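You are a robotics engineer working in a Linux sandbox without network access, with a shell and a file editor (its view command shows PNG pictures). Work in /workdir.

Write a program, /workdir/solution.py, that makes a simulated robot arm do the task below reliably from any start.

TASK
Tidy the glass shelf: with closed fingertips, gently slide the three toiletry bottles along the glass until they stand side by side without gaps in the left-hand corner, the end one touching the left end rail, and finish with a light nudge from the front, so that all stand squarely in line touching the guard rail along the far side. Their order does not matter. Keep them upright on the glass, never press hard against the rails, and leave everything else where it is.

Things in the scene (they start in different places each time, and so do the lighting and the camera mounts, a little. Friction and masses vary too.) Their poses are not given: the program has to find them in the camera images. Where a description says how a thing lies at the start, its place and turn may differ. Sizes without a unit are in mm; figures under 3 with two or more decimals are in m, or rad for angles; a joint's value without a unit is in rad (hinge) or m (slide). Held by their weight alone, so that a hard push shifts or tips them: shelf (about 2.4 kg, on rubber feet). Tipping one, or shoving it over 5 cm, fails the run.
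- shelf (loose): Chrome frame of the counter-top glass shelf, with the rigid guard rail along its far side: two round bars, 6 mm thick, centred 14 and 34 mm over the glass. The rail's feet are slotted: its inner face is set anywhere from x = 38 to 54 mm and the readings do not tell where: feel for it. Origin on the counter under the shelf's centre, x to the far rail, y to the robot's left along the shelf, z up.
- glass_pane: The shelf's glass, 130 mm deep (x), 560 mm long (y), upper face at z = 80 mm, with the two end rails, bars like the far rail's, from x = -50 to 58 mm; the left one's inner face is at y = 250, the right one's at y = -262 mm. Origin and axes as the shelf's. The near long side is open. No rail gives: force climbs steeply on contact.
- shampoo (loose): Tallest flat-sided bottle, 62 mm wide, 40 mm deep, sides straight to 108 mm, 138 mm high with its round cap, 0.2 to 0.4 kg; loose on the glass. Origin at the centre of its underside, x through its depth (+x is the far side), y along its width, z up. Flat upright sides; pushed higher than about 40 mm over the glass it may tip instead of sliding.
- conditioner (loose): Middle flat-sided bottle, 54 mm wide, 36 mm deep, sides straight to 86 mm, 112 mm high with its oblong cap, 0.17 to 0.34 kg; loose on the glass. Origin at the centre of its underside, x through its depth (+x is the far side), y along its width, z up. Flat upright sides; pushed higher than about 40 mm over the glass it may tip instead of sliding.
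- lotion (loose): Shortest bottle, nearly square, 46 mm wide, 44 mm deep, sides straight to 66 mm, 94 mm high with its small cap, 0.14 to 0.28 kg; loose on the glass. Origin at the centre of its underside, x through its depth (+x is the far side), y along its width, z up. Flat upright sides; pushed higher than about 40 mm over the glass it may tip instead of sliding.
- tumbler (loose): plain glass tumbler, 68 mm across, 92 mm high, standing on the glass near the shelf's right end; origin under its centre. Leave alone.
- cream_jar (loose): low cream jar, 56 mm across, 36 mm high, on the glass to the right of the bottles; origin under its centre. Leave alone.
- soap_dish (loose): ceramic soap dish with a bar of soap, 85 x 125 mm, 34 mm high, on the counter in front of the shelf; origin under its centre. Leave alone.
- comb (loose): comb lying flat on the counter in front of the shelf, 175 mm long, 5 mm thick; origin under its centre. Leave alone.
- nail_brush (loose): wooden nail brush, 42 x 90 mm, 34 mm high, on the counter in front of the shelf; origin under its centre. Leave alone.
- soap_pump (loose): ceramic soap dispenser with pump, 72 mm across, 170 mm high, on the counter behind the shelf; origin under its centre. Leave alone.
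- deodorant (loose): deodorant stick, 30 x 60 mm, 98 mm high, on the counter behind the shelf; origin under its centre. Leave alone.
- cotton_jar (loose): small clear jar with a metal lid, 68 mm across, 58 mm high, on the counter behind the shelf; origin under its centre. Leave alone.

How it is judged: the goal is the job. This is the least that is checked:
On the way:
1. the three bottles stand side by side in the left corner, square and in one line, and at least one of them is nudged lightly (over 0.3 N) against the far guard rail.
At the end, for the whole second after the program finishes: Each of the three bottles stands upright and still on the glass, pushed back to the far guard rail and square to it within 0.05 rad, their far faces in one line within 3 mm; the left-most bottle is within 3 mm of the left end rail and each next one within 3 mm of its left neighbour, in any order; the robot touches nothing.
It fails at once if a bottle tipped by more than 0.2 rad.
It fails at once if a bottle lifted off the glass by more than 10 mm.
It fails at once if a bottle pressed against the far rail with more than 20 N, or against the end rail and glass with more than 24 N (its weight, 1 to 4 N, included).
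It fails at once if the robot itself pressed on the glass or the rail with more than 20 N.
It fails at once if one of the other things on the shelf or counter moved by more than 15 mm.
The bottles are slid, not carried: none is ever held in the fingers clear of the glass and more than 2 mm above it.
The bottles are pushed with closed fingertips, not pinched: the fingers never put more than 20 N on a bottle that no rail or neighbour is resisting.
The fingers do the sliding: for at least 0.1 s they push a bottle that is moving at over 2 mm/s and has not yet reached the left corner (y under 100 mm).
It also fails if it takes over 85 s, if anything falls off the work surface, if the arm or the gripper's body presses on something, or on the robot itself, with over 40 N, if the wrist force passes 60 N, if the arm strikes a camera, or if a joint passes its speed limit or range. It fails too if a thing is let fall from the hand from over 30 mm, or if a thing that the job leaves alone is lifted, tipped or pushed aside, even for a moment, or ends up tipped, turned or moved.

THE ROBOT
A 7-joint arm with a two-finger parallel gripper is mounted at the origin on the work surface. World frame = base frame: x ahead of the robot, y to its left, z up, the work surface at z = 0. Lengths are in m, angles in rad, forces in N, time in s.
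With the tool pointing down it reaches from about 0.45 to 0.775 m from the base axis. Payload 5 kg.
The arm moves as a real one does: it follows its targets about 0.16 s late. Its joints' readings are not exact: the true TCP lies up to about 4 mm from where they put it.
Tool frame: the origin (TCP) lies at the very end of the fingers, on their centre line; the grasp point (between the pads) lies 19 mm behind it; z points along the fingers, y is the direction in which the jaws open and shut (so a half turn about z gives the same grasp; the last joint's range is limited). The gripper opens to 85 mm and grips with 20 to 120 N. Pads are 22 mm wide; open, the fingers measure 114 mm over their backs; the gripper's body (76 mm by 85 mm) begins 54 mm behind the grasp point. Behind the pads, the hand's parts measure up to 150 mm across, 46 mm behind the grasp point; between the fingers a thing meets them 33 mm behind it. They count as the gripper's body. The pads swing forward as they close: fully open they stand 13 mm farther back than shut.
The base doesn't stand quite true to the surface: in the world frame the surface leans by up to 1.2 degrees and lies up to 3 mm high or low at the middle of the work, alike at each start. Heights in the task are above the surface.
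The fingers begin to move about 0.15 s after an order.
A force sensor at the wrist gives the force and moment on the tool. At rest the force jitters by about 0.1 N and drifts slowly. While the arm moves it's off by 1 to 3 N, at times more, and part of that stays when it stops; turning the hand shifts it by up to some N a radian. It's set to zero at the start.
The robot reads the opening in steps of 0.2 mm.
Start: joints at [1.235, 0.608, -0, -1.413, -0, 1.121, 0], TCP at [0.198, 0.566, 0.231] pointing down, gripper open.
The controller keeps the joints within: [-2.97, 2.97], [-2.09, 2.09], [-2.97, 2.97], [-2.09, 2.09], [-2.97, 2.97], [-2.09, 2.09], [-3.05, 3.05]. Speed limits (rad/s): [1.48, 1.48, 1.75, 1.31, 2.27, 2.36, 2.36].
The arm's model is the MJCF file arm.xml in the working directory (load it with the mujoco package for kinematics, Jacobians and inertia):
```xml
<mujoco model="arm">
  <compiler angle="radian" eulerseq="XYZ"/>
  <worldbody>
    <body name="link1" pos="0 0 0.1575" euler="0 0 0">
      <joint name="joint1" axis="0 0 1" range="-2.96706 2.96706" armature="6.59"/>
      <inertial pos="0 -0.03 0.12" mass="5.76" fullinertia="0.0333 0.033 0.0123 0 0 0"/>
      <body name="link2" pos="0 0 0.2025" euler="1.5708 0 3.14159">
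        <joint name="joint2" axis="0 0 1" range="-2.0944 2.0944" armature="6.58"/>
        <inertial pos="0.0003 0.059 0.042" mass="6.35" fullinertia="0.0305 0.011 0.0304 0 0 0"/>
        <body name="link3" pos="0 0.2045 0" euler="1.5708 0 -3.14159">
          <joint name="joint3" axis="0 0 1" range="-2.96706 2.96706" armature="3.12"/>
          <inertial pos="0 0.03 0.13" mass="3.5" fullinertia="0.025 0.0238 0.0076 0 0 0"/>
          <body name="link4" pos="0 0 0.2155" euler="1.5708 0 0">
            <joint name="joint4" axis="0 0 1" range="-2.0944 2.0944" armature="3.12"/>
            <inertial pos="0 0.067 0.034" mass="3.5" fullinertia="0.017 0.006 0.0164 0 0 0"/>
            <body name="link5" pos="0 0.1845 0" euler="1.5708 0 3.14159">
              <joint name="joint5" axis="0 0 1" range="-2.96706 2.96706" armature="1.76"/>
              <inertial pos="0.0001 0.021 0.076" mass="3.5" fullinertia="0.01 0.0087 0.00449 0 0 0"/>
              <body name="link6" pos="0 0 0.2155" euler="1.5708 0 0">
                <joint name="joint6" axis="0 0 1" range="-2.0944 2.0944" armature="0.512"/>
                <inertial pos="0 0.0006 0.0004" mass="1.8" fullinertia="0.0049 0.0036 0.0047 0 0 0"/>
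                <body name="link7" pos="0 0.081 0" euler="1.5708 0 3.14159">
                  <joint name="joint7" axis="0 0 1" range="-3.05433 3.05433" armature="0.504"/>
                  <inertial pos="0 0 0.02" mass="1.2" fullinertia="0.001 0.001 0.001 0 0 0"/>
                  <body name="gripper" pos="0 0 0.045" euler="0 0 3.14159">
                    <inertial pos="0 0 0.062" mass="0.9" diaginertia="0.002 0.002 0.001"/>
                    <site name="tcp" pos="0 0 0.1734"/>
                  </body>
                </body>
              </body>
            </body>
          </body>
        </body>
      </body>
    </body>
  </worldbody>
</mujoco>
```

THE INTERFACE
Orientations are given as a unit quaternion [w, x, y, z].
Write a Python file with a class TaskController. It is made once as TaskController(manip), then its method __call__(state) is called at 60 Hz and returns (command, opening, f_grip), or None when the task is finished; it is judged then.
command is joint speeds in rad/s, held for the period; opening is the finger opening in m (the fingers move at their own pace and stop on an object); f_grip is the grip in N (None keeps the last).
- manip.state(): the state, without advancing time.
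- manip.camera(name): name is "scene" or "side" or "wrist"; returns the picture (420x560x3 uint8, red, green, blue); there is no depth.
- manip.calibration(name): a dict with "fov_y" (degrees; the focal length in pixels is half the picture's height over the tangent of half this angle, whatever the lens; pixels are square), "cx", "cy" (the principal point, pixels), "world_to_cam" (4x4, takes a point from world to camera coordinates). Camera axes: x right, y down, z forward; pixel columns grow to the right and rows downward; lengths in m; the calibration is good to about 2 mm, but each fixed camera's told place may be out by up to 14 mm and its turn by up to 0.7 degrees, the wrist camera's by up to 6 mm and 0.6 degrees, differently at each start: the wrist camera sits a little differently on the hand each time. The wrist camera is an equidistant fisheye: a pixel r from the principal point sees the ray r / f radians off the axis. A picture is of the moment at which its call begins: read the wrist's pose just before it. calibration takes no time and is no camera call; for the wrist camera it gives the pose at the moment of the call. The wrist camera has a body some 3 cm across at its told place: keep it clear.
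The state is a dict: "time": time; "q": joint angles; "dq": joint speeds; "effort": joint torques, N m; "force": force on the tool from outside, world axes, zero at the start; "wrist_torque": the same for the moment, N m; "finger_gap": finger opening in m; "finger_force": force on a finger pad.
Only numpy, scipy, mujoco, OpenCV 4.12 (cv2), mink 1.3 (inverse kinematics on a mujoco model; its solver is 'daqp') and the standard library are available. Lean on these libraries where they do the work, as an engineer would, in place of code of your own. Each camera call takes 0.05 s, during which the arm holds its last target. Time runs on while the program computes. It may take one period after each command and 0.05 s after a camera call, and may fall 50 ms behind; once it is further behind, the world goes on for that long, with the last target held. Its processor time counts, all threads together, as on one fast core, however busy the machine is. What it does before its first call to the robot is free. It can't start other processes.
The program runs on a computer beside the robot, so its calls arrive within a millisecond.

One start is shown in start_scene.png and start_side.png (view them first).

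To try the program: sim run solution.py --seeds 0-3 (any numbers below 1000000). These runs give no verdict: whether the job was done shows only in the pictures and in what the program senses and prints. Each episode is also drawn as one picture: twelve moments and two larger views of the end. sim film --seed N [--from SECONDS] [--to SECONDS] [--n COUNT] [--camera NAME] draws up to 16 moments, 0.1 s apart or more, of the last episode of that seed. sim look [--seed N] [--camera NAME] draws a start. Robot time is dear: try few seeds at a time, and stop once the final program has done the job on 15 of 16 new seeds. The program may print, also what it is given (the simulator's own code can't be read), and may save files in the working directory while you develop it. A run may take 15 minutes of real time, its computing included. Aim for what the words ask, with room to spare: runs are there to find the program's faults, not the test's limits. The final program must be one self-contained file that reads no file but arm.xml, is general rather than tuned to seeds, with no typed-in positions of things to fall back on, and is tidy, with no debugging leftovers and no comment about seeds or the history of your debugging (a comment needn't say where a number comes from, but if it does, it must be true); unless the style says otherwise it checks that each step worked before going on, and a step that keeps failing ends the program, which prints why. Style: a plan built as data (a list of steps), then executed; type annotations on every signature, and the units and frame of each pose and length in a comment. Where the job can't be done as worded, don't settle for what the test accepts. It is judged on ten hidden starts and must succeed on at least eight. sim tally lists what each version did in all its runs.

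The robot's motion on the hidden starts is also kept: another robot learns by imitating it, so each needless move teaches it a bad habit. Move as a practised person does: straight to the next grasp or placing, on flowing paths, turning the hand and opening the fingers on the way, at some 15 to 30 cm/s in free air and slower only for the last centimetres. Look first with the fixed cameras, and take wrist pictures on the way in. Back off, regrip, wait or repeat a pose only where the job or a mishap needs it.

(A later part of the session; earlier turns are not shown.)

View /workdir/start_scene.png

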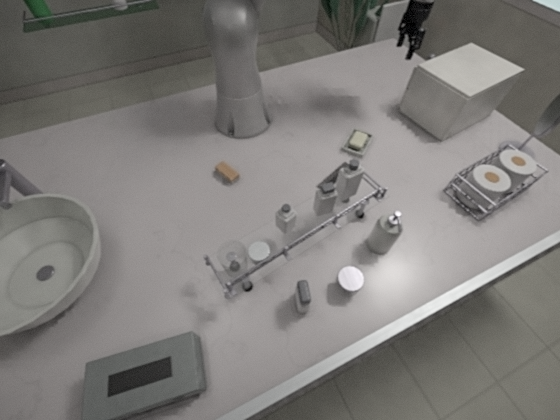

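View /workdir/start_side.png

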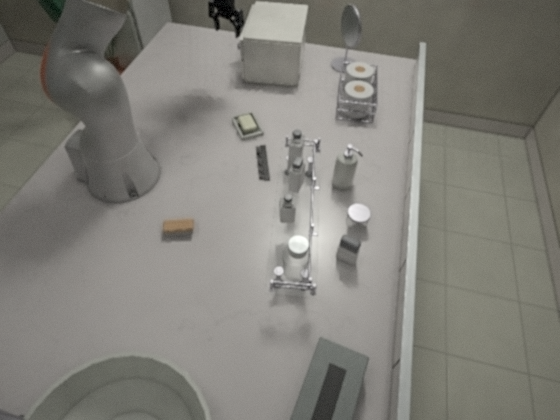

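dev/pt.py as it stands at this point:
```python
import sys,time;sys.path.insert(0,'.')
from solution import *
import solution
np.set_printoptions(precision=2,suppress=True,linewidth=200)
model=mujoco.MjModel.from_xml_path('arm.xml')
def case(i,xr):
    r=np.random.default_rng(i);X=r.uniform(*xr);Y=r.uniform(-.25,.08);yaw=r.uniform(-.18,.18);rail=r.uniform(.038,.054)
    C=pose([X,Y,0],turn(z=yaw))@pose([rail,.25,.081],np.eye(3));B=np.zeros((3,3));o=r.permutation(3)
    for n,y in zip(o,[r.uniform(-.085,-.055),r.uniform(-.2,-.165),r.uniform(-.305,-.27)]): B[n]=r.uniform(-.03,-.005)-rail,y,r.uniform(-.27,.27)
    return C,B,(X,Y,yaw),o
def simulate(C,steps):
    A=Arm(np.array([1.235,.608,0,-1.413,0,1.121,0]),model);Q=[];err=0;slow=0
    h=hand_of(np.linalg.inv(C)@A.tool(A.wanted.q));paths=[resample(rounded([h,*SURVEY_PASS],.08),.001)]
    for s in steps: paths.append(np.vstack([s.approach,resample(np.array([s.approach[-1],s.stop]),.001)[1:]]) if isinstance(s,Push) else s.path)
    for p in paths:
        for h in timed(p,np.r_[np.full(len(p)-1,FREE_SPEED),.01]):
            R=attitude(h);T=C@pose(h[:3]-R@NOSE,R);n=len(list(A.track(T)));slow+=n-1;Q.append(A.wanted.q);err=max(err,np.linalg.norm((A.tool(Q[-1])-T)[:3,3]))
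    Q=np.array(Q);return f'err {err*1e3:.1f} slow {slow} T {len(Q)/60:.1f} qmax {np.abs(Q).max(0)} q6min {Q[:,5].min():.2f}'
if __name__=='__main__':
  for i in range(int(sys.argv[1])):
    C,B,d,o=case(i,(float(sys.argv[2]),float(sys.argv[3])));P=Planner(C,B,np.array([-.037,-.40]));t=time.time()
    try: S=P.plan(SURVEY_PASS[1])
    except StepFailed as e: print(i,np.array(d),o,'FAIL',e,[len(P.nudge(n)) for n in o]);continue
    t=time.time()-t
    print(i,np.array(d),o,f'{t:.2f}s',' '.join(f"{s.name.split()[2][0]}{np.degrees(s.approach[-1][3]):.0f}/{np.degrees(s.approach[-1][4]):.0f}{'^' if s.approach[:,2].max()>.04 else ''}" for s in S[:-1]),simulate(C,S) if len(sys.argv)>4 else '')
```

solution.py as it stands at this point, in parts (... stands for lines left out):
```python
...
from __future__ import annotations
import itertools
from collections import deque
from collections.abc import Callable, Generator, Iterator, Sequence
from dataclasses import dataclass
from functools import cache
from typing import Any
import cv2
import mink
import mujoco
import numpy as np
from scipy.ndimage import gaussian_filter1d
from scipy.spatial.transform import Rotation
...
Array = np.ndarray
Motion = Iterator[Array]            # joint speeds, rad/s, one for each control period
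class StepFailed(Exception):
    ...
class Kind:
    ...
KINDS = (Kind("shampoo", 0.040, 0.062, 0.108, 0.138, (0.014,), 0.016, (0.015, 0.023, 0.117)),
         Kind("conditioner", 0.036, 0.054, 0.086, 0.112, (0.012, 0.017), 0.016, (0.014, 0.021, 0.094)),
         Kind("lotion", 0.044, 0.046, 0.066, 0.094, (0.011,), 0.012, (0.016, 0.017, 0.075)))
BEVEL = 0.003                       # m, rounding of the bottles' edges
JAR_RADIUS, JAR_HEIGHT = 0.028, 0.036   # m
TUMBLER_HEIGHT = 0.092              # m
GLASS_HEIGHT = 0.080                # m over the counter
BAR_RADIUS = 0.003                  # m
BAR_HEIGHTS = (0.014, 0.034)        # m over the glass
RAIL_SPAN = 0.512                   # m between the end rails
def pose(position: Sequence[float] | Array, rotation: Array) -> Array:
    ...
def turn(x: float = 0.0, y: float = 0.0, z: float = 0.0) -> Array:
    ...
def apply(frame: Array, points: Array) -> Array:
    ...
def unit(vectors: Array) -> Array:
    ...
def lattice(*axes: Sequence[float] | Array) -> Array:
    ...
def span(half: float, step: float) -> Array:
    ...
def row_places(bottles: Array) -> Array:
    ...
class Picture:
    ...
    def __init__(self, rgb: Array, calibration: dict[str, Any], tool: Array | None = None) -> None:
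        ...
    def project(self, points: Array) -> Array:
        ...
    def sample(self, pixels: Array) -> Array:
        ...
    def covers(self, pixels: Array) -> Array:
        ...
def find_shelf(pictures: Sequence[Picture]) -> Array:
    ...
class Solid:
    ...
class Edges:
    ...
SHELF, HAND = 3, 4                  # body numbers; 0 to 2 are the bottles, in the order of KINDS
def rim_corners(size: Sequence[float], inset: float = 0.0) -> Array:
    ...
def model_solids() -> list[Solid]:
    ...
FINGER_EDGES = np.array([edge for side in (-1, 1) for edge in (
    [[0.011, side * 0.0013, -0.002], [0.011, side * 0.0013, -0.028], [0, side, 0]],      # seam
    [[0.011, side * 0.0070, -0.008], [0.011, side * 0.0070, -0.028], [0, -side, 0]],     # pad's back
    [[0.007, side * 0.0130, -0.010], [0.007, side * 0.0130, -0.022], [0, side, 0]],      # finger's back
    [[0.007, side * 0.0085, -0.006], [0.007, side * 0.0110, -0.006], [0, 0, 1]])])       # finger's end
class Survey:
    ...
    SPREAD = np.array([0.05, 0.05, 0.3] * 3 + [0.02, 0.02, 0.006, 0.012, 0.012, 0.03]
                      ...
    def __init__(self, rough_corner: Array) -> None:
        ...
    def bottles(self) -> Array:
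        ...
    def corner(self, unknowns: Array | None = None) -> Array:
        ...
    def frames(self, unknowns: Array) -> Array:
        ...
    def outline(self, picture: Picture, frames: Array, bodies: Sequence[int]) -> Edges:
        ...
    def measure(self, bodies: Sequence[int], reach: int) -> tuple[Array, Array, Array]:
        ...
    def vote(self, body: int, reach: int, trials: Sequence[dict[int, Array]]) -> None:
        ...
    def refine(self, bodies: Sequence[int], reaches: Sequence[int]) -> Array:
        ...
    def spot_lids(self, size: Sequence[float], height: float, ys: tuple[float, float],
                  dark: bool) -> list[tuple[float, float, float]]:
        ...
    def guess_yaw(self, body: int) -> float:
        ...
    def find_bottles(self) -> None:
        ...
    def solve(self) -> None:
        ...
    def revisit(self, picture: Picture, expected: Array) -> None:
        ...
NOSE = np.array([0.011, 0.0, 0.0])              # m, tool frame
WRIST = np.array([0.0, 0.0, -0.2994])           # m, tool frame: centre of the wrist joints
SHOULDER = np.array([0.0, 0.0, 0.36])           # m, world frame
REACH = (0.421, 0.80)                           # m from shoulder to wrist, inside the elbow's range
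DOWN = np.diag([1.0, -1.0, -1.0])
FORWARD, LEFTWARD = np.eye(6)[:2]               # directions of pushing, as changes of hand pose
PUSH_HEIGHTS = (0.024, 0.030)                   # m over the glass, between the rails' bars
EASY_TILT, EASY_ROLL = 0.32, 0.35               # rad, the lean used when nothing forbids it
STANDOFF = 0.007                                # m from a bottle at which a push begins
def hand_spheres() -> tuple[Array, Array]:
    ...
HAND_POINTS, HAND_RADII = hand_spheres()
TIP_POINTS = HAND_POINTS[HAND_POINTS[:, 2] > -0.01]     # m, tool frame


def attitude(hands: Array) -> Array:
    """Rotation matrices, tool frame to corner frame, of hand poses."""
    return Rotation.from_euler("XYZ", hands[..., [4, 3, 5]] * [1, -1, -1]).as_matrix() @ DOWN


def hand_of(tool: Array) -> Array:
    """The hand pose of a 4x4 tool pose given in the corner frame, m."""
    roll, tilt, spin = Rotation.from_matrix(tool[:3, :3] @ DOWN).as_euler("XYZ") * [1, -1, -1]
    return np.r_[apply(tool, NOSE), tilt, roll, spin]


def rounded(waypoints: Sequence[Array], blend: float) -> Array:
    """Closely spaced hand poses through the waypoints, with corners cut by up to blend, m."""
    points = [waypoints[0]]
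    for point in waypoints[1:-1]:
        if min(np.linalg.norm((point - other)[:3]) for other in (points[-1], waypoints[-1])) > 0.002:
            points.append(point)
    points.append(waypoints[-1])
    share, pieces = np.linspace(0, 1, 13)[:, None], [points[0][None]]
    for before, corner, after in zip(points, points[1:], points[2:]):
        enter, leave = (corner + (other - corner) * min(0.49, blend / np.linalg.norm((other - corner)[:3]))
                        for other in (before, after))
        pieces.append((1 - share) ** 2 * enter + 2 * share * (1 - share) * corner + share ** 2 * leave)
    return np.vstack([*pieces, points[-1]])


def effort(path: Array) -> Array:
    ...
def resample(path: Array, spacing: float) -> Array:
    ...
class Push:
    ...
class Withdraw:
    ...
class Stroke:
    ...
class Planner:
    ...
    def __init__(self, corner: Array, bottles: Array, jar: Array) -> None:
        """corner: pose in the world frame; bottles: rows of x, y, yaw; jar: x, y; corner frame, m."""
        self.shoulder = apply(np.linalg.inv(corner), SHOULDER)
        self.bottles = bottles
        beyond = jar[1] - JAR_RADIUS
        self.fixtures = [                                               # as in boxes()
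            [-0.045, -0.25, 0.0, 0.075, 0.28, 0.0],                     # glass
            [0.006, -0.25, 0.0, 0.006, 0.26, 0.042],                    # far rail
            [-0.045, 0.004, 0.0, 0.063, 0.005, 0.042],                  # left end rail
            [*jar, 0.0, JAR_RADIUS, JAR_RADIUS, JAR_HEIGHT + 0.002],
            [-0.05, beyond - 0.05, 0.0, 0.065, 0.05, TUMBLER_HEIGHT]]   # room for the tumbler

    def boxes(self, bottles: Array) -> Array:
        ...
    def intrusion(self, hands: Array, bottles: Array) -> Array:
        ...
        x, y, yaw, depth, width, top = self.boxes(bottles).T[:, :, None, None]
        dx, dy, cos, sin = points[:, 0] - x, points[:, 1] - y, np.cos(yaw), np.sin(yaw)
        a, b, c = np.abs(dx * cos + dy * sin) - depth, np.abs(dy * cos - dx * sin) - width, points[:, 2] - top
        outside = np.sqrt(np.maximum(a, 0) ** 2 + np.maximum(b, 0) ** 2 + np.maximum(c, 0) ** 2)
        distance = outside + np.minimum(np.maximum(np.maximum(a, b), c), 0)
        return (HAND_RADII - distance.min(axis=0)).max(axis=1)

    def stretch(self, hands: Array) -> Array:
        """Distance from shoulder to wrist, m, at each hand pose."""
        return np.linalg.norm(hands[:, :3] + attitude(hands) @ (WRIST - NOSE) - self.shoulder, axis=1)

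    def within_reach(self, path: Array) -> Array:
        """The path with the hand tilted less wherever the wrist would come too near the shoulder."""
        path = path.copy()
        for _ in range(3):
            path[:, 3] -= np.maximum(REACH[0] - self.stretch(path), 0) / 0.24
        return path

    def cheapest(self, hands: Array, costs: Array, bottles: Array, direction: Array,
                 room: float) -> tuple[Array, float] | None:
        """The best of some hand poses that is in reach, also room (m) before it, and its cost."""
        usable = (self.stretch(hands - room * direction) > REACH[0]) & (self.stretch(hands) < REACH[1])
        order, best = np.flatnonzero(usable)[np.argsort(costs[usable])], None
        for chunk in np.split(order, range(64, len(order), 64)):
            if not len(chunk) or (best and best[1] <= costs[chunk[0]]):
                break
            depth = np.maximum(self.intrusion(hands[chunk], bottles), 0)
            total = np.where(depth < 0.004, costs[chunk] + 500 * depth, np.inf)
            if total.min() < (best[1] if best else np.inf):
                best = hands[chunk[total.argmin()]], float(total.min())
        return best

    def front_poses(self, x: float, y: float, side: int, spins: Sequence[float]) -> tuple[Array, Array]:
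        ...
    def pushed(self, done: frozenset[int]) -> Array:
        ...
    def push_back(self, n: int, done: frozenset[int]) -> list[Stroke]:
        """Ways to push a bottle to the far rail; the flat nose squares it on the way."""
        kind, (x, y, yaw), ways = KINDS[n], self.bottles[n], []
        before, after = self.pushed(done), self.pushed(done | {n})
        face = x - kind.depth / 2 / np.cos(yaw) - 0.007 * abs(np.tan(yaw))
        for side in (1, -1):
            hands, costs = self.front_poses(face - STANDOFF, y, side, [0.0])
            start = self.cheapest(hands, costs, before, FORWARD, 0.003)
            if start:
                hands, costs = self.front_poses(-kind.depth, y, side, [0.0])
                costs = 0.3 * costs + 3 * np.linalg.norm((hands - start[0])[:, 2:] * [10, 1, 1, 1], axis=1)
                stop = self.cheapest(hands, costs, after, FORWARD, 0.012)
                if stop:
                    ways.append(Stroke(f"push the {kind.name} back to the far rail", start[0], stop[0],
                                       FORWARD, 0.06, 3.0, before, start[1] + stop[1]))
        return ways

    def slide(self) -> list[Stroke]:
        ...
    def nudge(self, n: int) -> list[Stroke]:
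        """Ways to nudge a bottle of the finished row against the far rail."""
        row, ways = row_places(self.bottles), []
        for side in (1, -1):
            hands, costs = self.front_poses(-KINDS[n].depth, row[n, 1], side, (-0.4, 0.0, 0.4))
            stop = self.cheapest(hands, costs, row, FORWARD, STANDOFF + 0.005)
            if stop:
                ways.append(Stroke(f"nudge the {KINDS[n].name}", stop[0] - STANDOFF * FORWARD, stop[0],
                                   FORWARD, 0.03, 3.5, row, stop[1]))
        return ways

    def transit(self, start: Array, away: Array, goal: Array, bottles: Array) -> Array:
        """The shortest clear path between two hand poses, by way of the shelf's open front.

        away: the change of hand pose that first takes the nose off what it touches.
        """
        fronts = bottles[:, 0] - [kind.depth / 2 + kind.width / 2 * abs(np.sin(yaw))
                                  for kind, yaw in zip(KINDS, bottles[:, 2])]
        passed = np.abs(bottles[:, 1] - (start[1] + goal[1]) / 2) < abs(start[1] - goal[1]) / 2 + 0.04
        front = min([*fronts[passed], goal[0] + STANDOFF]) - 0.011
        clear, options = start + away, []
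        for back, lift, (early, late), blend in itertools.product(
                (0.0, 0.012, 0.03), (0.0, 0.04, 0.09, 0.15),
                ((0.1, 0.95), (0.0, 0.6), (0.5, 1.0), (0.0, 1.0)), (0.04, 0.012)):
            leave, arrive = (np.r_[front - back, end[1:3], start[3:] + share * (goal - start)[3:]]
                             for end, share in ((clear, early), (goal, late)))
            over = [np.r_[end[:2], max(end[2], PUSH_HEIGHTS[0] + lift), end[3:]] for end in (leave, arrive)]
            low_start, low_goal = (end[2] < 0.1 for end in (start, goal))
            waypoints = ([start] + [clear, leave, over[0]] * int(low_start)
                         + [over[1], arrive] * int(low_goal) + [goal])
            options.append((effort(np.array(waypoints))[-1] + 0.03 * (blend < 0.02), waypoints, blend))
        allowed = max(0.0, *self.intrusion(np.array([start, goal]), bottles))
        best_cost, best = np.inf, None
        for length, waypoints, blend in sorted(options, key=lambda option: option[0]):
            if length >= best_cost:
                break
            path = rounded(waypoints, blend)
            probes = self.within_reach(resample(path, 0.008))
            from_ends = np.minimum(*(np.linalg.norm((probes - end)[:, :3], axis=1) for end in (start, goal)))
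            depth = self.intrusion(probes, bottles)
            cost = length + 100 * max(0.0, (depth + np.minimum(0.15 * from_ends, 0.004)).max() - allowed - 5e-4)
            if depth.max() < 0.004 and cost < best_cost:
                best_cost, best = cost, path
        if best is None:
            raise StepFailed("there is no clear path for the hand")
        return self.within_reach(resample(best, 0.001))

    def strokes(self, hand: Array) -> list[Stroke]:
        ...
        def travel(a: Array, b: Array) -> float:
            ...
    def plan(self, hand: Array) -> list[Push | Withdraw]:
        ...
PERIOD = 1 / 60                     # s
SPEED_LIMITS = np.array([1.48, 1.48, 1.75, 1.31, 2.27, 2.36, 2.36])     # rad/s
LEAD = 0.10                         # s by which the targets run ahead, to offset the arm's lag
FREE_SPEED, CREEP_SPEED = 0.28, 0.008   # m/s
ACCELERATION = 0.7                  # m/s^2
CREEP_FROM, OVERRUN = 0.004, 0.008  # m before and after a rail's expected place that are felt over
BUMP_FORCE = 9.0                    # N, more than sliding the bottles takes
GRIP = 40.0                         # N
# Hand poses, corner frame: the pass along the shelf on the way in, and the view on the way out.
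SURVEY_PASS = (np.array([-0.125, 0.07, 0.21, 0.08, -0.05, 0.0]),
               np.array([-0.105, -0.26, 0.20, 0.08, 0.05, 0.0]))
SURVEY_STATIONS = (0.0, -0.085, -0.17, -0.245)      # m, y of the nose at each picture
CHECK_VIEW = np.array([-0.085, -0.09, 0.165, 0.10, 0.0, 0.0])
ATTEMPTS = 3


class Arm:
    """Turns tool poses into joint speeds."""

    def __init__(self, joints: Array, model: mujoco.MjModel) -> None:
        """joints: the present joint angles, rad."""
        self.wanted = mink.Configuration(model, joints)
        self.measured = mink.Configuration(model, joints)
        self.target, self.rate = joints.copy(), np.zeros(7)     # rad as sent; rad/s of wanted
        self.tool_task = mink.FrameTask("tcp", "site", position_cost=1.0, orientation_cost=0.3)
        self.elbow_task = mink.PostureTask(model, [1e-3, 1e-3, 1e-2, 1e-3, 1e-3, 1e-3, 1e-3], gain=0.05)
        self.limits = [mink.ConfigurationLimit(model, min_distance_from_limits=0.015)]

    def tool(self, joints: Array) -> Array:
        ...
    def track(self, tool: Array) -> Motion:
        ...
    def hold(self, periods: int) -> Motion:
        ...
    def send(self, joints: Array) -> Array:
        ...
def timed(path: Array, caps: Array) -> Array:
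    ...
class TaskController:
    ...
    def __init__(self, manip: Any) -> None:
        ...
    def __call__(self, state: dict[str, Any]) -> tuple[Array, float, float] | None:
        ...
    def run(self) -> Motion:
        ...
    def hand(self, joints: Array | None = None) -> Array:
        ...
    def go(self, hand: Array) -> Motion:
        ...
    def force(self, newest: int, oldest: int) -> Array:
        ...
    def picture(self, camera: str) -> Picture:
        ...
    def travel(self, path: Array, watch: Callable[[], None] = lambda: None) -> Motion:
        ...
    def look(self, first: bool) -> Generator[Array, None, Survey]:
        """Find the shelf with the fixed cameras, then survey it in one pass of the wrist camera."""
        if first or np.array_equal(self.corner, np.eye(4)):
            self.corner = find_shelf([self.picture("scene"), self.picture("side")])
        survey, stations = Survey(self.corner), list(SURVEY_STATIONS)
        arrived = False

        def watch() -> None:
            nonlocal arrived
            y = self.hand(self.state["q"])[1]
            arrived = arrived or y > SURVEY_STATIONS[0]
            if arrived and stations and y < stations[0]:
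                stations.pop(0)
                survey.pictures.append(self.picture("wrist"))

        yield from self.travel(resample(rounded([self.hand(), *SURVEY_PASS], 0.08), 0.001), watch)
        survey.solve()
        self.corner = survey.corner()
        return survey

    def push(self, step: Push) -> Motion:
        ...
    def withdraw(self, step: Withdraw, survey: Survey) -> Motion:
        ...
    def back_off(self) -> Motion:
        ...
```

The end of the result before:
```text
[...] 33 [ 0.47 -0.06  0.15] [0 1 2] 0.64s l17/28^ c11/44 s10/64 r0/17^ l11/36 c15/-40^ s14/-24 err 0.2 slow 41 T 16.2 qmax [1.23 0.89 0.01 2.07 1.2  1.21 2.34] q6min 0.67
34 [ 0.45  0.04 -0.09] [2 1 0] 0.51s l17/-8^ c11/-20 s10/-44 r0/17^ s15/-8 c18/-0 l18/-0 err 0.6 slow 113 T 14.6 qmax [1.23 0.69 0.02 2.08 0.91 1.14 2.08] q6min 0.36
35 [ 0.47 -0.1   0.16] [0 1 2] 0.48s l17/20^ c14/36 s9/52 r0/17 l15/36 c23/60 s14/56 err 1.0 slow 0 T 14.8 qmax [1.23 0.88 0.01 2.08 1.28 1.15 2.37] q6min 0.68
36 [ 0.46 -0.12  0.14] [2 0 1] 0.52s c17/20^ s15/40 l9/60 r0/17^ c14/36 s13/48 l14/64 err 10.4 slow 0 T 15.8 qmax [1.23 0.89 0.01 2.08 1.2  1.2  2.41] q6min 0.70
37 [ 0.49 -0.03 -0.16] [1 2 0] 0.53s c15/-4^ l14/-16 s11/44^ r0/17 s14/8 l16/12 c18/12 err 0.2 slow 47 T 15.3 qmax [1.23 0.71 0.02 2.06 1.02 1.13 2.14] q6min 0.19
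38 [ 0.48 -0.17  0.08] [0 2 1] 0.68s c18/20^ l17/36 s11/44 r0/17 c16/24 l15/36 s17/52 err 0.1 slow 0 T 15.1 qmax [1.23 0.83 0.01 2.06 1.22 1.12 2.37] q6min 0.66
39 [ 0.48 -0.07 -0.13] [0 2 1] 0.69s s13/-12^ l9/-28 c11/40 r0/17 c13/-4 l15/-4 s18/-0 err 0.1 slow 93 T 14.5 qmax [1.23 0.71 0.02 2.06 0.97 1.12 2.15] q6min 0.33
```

```bash
cd /workdir; export OMP_NUM_THREADS=1; cat > dev/dbg.py <<'E'
import sys;sys.path.insert(0,'dev')
from pt import *
import cProfile,pstats
C,B,d,o=case(3,(.445,.51));P=Planner(C,B,np.array([-.037,-.40]))
cProfile.run('S=P.plan(SURVEY_PASS[1])','/tmp/p');pstats.Stats('/tmp/p').sort_stats('cumtime').print_stats(14)
for s in S[:-1]:
    st=resample(np.array([s.approach[-1],s.stop]),.001);print(s.name,P.stretch(s.approach).min(),P.stretch(st).min(),s.approach[:,3].min())
E
python dev/dbg.py | cut -c1-150
```

```text
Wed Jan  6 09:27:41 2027    /tmp/p

         146268 function calls (146260 primitive calls) in 0.508 seconds

   Ordered by: cumulative time
   List reduced from 177 to 14 due to restriction <14>

   ncalls  tottime  percall  cumtime  percall filename:lineno(function)
        1    0.000    0.000    0.508    0.508 {built-in method builtins.exec}
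        1    0.000    0.000    0.508    0.508 <string>:1(<module>)
        1    0.001    0.001    0.508    0.508 /workdir/solution.py:728(plan)
        1    0.000    0.000    0.326    0.326 /workdir/solution.py:707(strokes)
      315    0.266    0.001    0.269    0.001 /workdir/solution.py:488(attitude)
       12    0.001    0.000    0.228    0.019 /workdir/solution.py:634(push_back)
       40    0.004    0.000    0.221    0.006 /workdir/solution.py:605(cheapest)
      197    0.013    0.000    0.194    0.001 /workdir/solution.py:594(stretch)
        8    0.010    0.001    0.181    0.023 /workdir/solution.py:671(transit)
       40    0.006    0.000    0.102    0.003 /workdir/solution.py:619(front_poses)
        3    0.000    0.000    0.098    0.033 /workdir/solution.py:660(nudge)
       78    0.062    0.001    0.078    0.001 /workdir/solution.py:584(intrusion)
      807    0.006    0.000    0.036    0.000 /workdir/solution.py:514(effort)


push the lotion back to the far rail 0.4465708682682792 0.4579824579686378 0.08
push the shampoo back to the far rail 0.4226475186257431 0.4241338373865946 0.25999999999999995
push the conditioner back to the far rail 0.42355296101820394 0.4269712685568192 0.19999999999999998
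slide the row into the corner 0.4210107420322879 0.50886126839904 0.0
nudge the lotion 0.4254298545577828 0.4271237448916045 0.0
nudge the shampoo 0.4229721022294521 0.4289961717597946 0.25999999999999995
nudge the conditioner 0.42252152870177806 0.42844808146823593 0.29999999999999993
```

```bash
cd /workdir; export OMP_NUM_THREADS=1; python - <<'E'
s=open('solution.py').read()
def rep(a,b,new):
    global s
    i=s.index(a);j=s.index(b,i) if b else len(s);s=s[:i]+new+s[j:]
rep('    return Rotation.from_euler("XYZ"','def hand_of','''    (ct, cr, cs), (st, sr, ss) = np.cos(hands[..., 3:].T), np.sin(hands[..., 3:].T)
    front, side = np.array([ct, -sr * st, cr * st]), np.array([0 * cr, -cr, -sr])
    return np.array([cs * front + ss * side, cs * side - ss * front, [st, sr * ct, -cr * ct]]).T


''')
rep('    def stretch','    def cheapest','')
s=s.replace('def rounded(','''def stretch(hands: Array, corner: Array) -> Array:
    """Distance from shoulder to wrist, m, at each hand pose; corner: that frame's world pose."""
    return np.linalg.norm(apply(corner, hands[:, :3] + attitude(hands) @ (WRIST - NOSE)) - SHOULDER, axis=1)


def within_reach(path: Array, corner: Array) -> Array:
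    """The path with the hand tilted less wherever the wrist would come too near the shoulder."""
    path = path.copy()
    for _ in range(3):
        path[:, 3] -= np.maximum(REACH[0] - stretch(path, corner), 0) / 0.24
    return path


def rounded(''')
s=s.replace("        self.shoulder = apply(np.linalg.inv(corner), SHOULDER)\n        self.bottles = bottles\n","        self.corner, self.bottles = corner, bottles\n")
s=s.replace("usable = (self.stretch(hands - room * direction) > REACH[0]) & (self.stretch(hands) < REACH[1])","distance = stretch(hands - room * FORWARD, self.corner)\n        usable = (distance > REACH[0]) & (distance < REACH[1])")
s=s.replace("bottles: Array, direction: Array,\n                 room: float)","bottles: Array, room: float)").replace("before, FORWARD, 0.003","before, 0.003").replace("after, FORWARD, 0.012","after, 0.012").replace("row, FORWARD, STANDOFF","row, STANDOFF")
s=s.replace("self.within_reach(resample(path, 0.008))","within_reach(resample(path, 0.008), self.corner)").replace("self.within_reach(resample(best, 0.001))","within_reach(resample(best, 0.001), self.corner)")
s=s.replace("        yield from self.travel(resample(rounded([self.hand(), *SURVEY_PASS], 0.08), 0.001), watch)","        path = resample(rounded([self.hand(), *SURVEY_PASS], 0.08), 0.001)\n        yield from self.travel(within_reach(path, self.corner), watch)")
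s=s.replace("[1e-3, 1e-3, 1e-2, 1e-3, 1e-3, 1e-3, 1e-3], gain=0.05)","EW, gain=EG)").replace("ATTEMPTS = 3\n","ATTEMPTS = 3\nEW=[1e-3]*7;EG=.02\n")
open('solution.py','w').write(s)
s=open('dev/pt.py').read()
s=s.replace("paths=[resample(rounded([h,*SURVEY_PASS],.08),.001)]","paths=[within_reach(resample(rounded([h,*SURVEY_PASS],.08),.001),C)]").replace("P.plan(SURVEY_PASS[1])","P.plan(within_reach(SURVEY_PASS[1][None],C)[0])").replace("q6min","travel {np.abs(np.diff(Q,axis=0)).sum(0)[[0,2,4,6]]} q6min")
open('dev/pt.py','w').write(s)
E
cat > dev/dbg.py <<'E'
import sys;sys.path.insert(0,'dev')
from pt import *
h=np.random.rand(4,6);print(np.abs(attitude(h)-Rotation.from_euler("XYZ", h[..., [4, 3, 5]] * [1, -1, -1]).as_matrix() @ DOWN).max(),np.abs(attitude(h[0])-attitude(h)[0]).max())
for i in(1,3,8,22,29):
  C,B,d,o=case(i,(.445,.51));t=time.time();S=Planner(C,B,np.array([-.037,-.40])).plan(within_reach(SURVEY_PASS[1][None],C)[0]);print(i,time.time()-t)
  for w,g in[([1,1,10,1,1,1,1],.05),([1]*7,.02),([1]*7,.005),([1.5,1.5,1,1.5,1,1,1],.01),([1,1,1,1,2,2,2],.05)]:
    solution.EW=np.array(w)*1e-3;solution.EG=g;print('  ',w,g,simulate(C,S))
E
python dev/dbg.py
```

```text
2.220446049250313e-16 0.0
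1 0.19287824630737305
   [1, 1, 10, 1, 1, 1, 1] 0.05 err 0.2 slow 102 T 14.3 qmax [1.23 0.65 0.03 2.06 0.8  1.19 1.99] travel [ 3.88  0.23  4.61 10.25] q6min 0.12
   [1, 1, 1, 1, 1, 1, 1] 0.02 err 0.1 slow 46 T 14.3 qmax [1.23 0.74 0.65 2.06 0.55 1.19 1.49] travel [5.29 3.51 2.22 7.29] q6min 0.10
   [1, 1, 1, 1, 1, 1, 1] 0.005 err 0.1 slow 45 T 14.3 qmax [1.23 0.7  0.63 2.06 0.53 1.19 1.63] travel [5.2  3.71 1.85 7.13] q6min 0.11
   [1.5, 1.5, 1, 1.5, 1, 1, 1] 0.01 err 0.1 slow 47 T 14.3 qmax [1.23 0.68 0.59 2.06 0.53 1.19 1.74] travel [4.67 3.4  2.14 7.59] q6min 0.11
   [1, 1, 1, 1, 2, 2, 2] 0.05 err 0.1 slow 58 T 14.3 qmax [1.23 0.92 1.02 2.06 0.64 1.19 1.15] travel [6.37 4.76 2.35 6.26] q6min 0.10
3 0.17096495628356934
   [1, 1, 10, 1, 1, 1, 1] 0.05 err 0.1 slow 0 T 15.8 qmax [1.23 0.86 0.01 2.06 1.18 1.16 2.44] travel [4.09 0.05 4.09 6.63] q6min 0.77
   [1, 1, 1, 1, 1, 1, 1] 0.02 err 0.1 slow 0 T 15.8 qmax [1.23 0.87 0.62 2.06 1.12 1.12 2.43] travel [3.78 1.99 4.04 6.59] q6min 0.83
   [1, 1, 1, 1, 1, 1, 1] 0.005 err 0.1 slow 0 T 15.8 qmax [1.23 0.86 0.8  2.06 1.18 1.2  2.53] travel [3.68 2.2  4.09 6.75] q6min 0.88
   [1.5, 1.5, 1, 1.5, 1, 1, 1] 0.01 err 0.1 slow 0 T 15.8 qmax [1.23 0.86 0.93 2.06 1.18 1.22 2.54] travel [3.28 2.42 4.13 6.89] q6min 0.87
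   [1, 1, 1, 1, 2, 2, 2] 0.05 err 0.1 slow 0 T 15.8 qmax [1.23 0.87 0.5  2.06 1.09 1.12 2.38] travel [4.84 2.55 3.81 6.11] q6min 0.74
8 0.15900063514709473
   [1, 1, 10, 1, 1, 1, 1] 0.05 err 0.2 slow 119 T 14.4 qmax [1.23 0.66 0.05 2.06 0.86 1.17 2.03] travel [ 3.99  0.28  5.29 10.96] q6min 0.10
   [1, 1, 1, 1, 1, 1, 1] 0.02 err 0.1 slow 54 T 14.4 qmax [1.23 0.73 0.65 2.06 0.6  1.17 1.53] travel [5.54 3.83 2.2  7.5 ] q6min 0.08
   [1, 1, 1, 1, 1, 1, 1] 0.005 err 0.1 slow 53 T 14.4 qmax [1.23 0.79 0.68 2.06 0.48 1.17 1.69] travel [5.51 4.08 1.91 7.37] q6min 0.08
   [1.5, 1.5, 1, 1.5, 1, 1, 1] 0.01 err 0.1 slow 67 T 14.4 qmax [1.23 0.75 0.6  2.06 0.47 1.17 1.79] travel [4.92 3.7  2.21 7.86] q6min 0.08
   [1, 1, 1, 1, 2, 2, 2] 0.05 err 0.1 slow 73 T 14.4 qmax [1.23 0.93 1.04 2.06 0.65 1.17 1.17] travel [6.7  5.18 2.29 6.4 ] q6min 0.08
22 0.23273062705993652
   [1, 1, 10, 1, 1, 1, 1] 0.05 err 0.2 slow 137 T 15.7 qmax [1.23 0.77 0.02 2.06 1.   1.12 2.25] travel [ 5.49  0.11  5.97 11.18] q6min 0.36
   [1, 1, 1, 1, 1, 1, 1] 0.02 err 0.2 slow 115 T 15.7 qmax [1.23 0.81 0.64 2.06 1.01 1.12 2.01] travel [6.91 3.49 4.29 9.13] q6min 0.38
   [1, 1, 1, 1, 1, 1, 1] 0.005 err 0.2 slow 111 T 15.7 qmax [1.23 0.8  0.84 2.06 1.12 1.12 2.15] travel [6.61 3.6  3.95 8.88] q6min 0.39
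   [1.5, 1.5, 1, 1.5, 1, 1, 1] 0.01 err 0.2 slow 82 T 15.7 qmax [1.23 0.77 0.82 2.06 1.15 1.12 2.18] travel [5.99 3.24 4.51 9.57] q6min 0.38
   [1, 1, 1, 1, 2, 2, 2] 0.05 err 0.2 slow 145 T 15.7 qmax [1.23 0.88 0.93 2.06 0.86 1.12 1.84] travel [8.6  5.28 3.84 7.58] q6min 0.42
29 0.21904635429382324
   [1, 1, 10, 1, 1, 1, 1] 0.05 err 0.2 slow 48 T 17.3 qmax [1.23 0.81 0.01 2.06 1.18 1.12 2.33] travel [ 6.55  0.06  7.28 11.63] q6min 0.60
   [1, 1, 1, 1, 1, 1, 1] 0.02 err 0.1 slow 96 T 17.3 qmax [1.23 0.82 0.57 2.06 1.1  1.12 2.22] travel [ 6.82  2.62  6.06 10.51] q6min 0.53
   [1, 1, 1, 1, 1, 1, 1] 0.005 err 0.1 slow 96 T 17.3 qmax [1.23 0.82 0.75 2.06 1.12 1.12 2.3 ] travel [ 6.62  2.68  5.45 10.08] q6min 0.52
   [1.5, 1.5, 1, 1.5, 1, 1, 1] 0.01 err 0.1 slow 32 T 17.3 qmax [1.23 0.81 0.86 2.06 1.17 1.14 2.37] travel [ 5.63  2.45  6.17 10.81] q6min 0.55
   [1, 1, 1, 1, 2, 2, 2] 0.05 err 0.2 slow 117 T 17.3 qmax [1.32 0.93 0.9  2.06 1.02 1.12 2.03] travel [8.96 4.59 4.84 8.94] q6min 0.51
```

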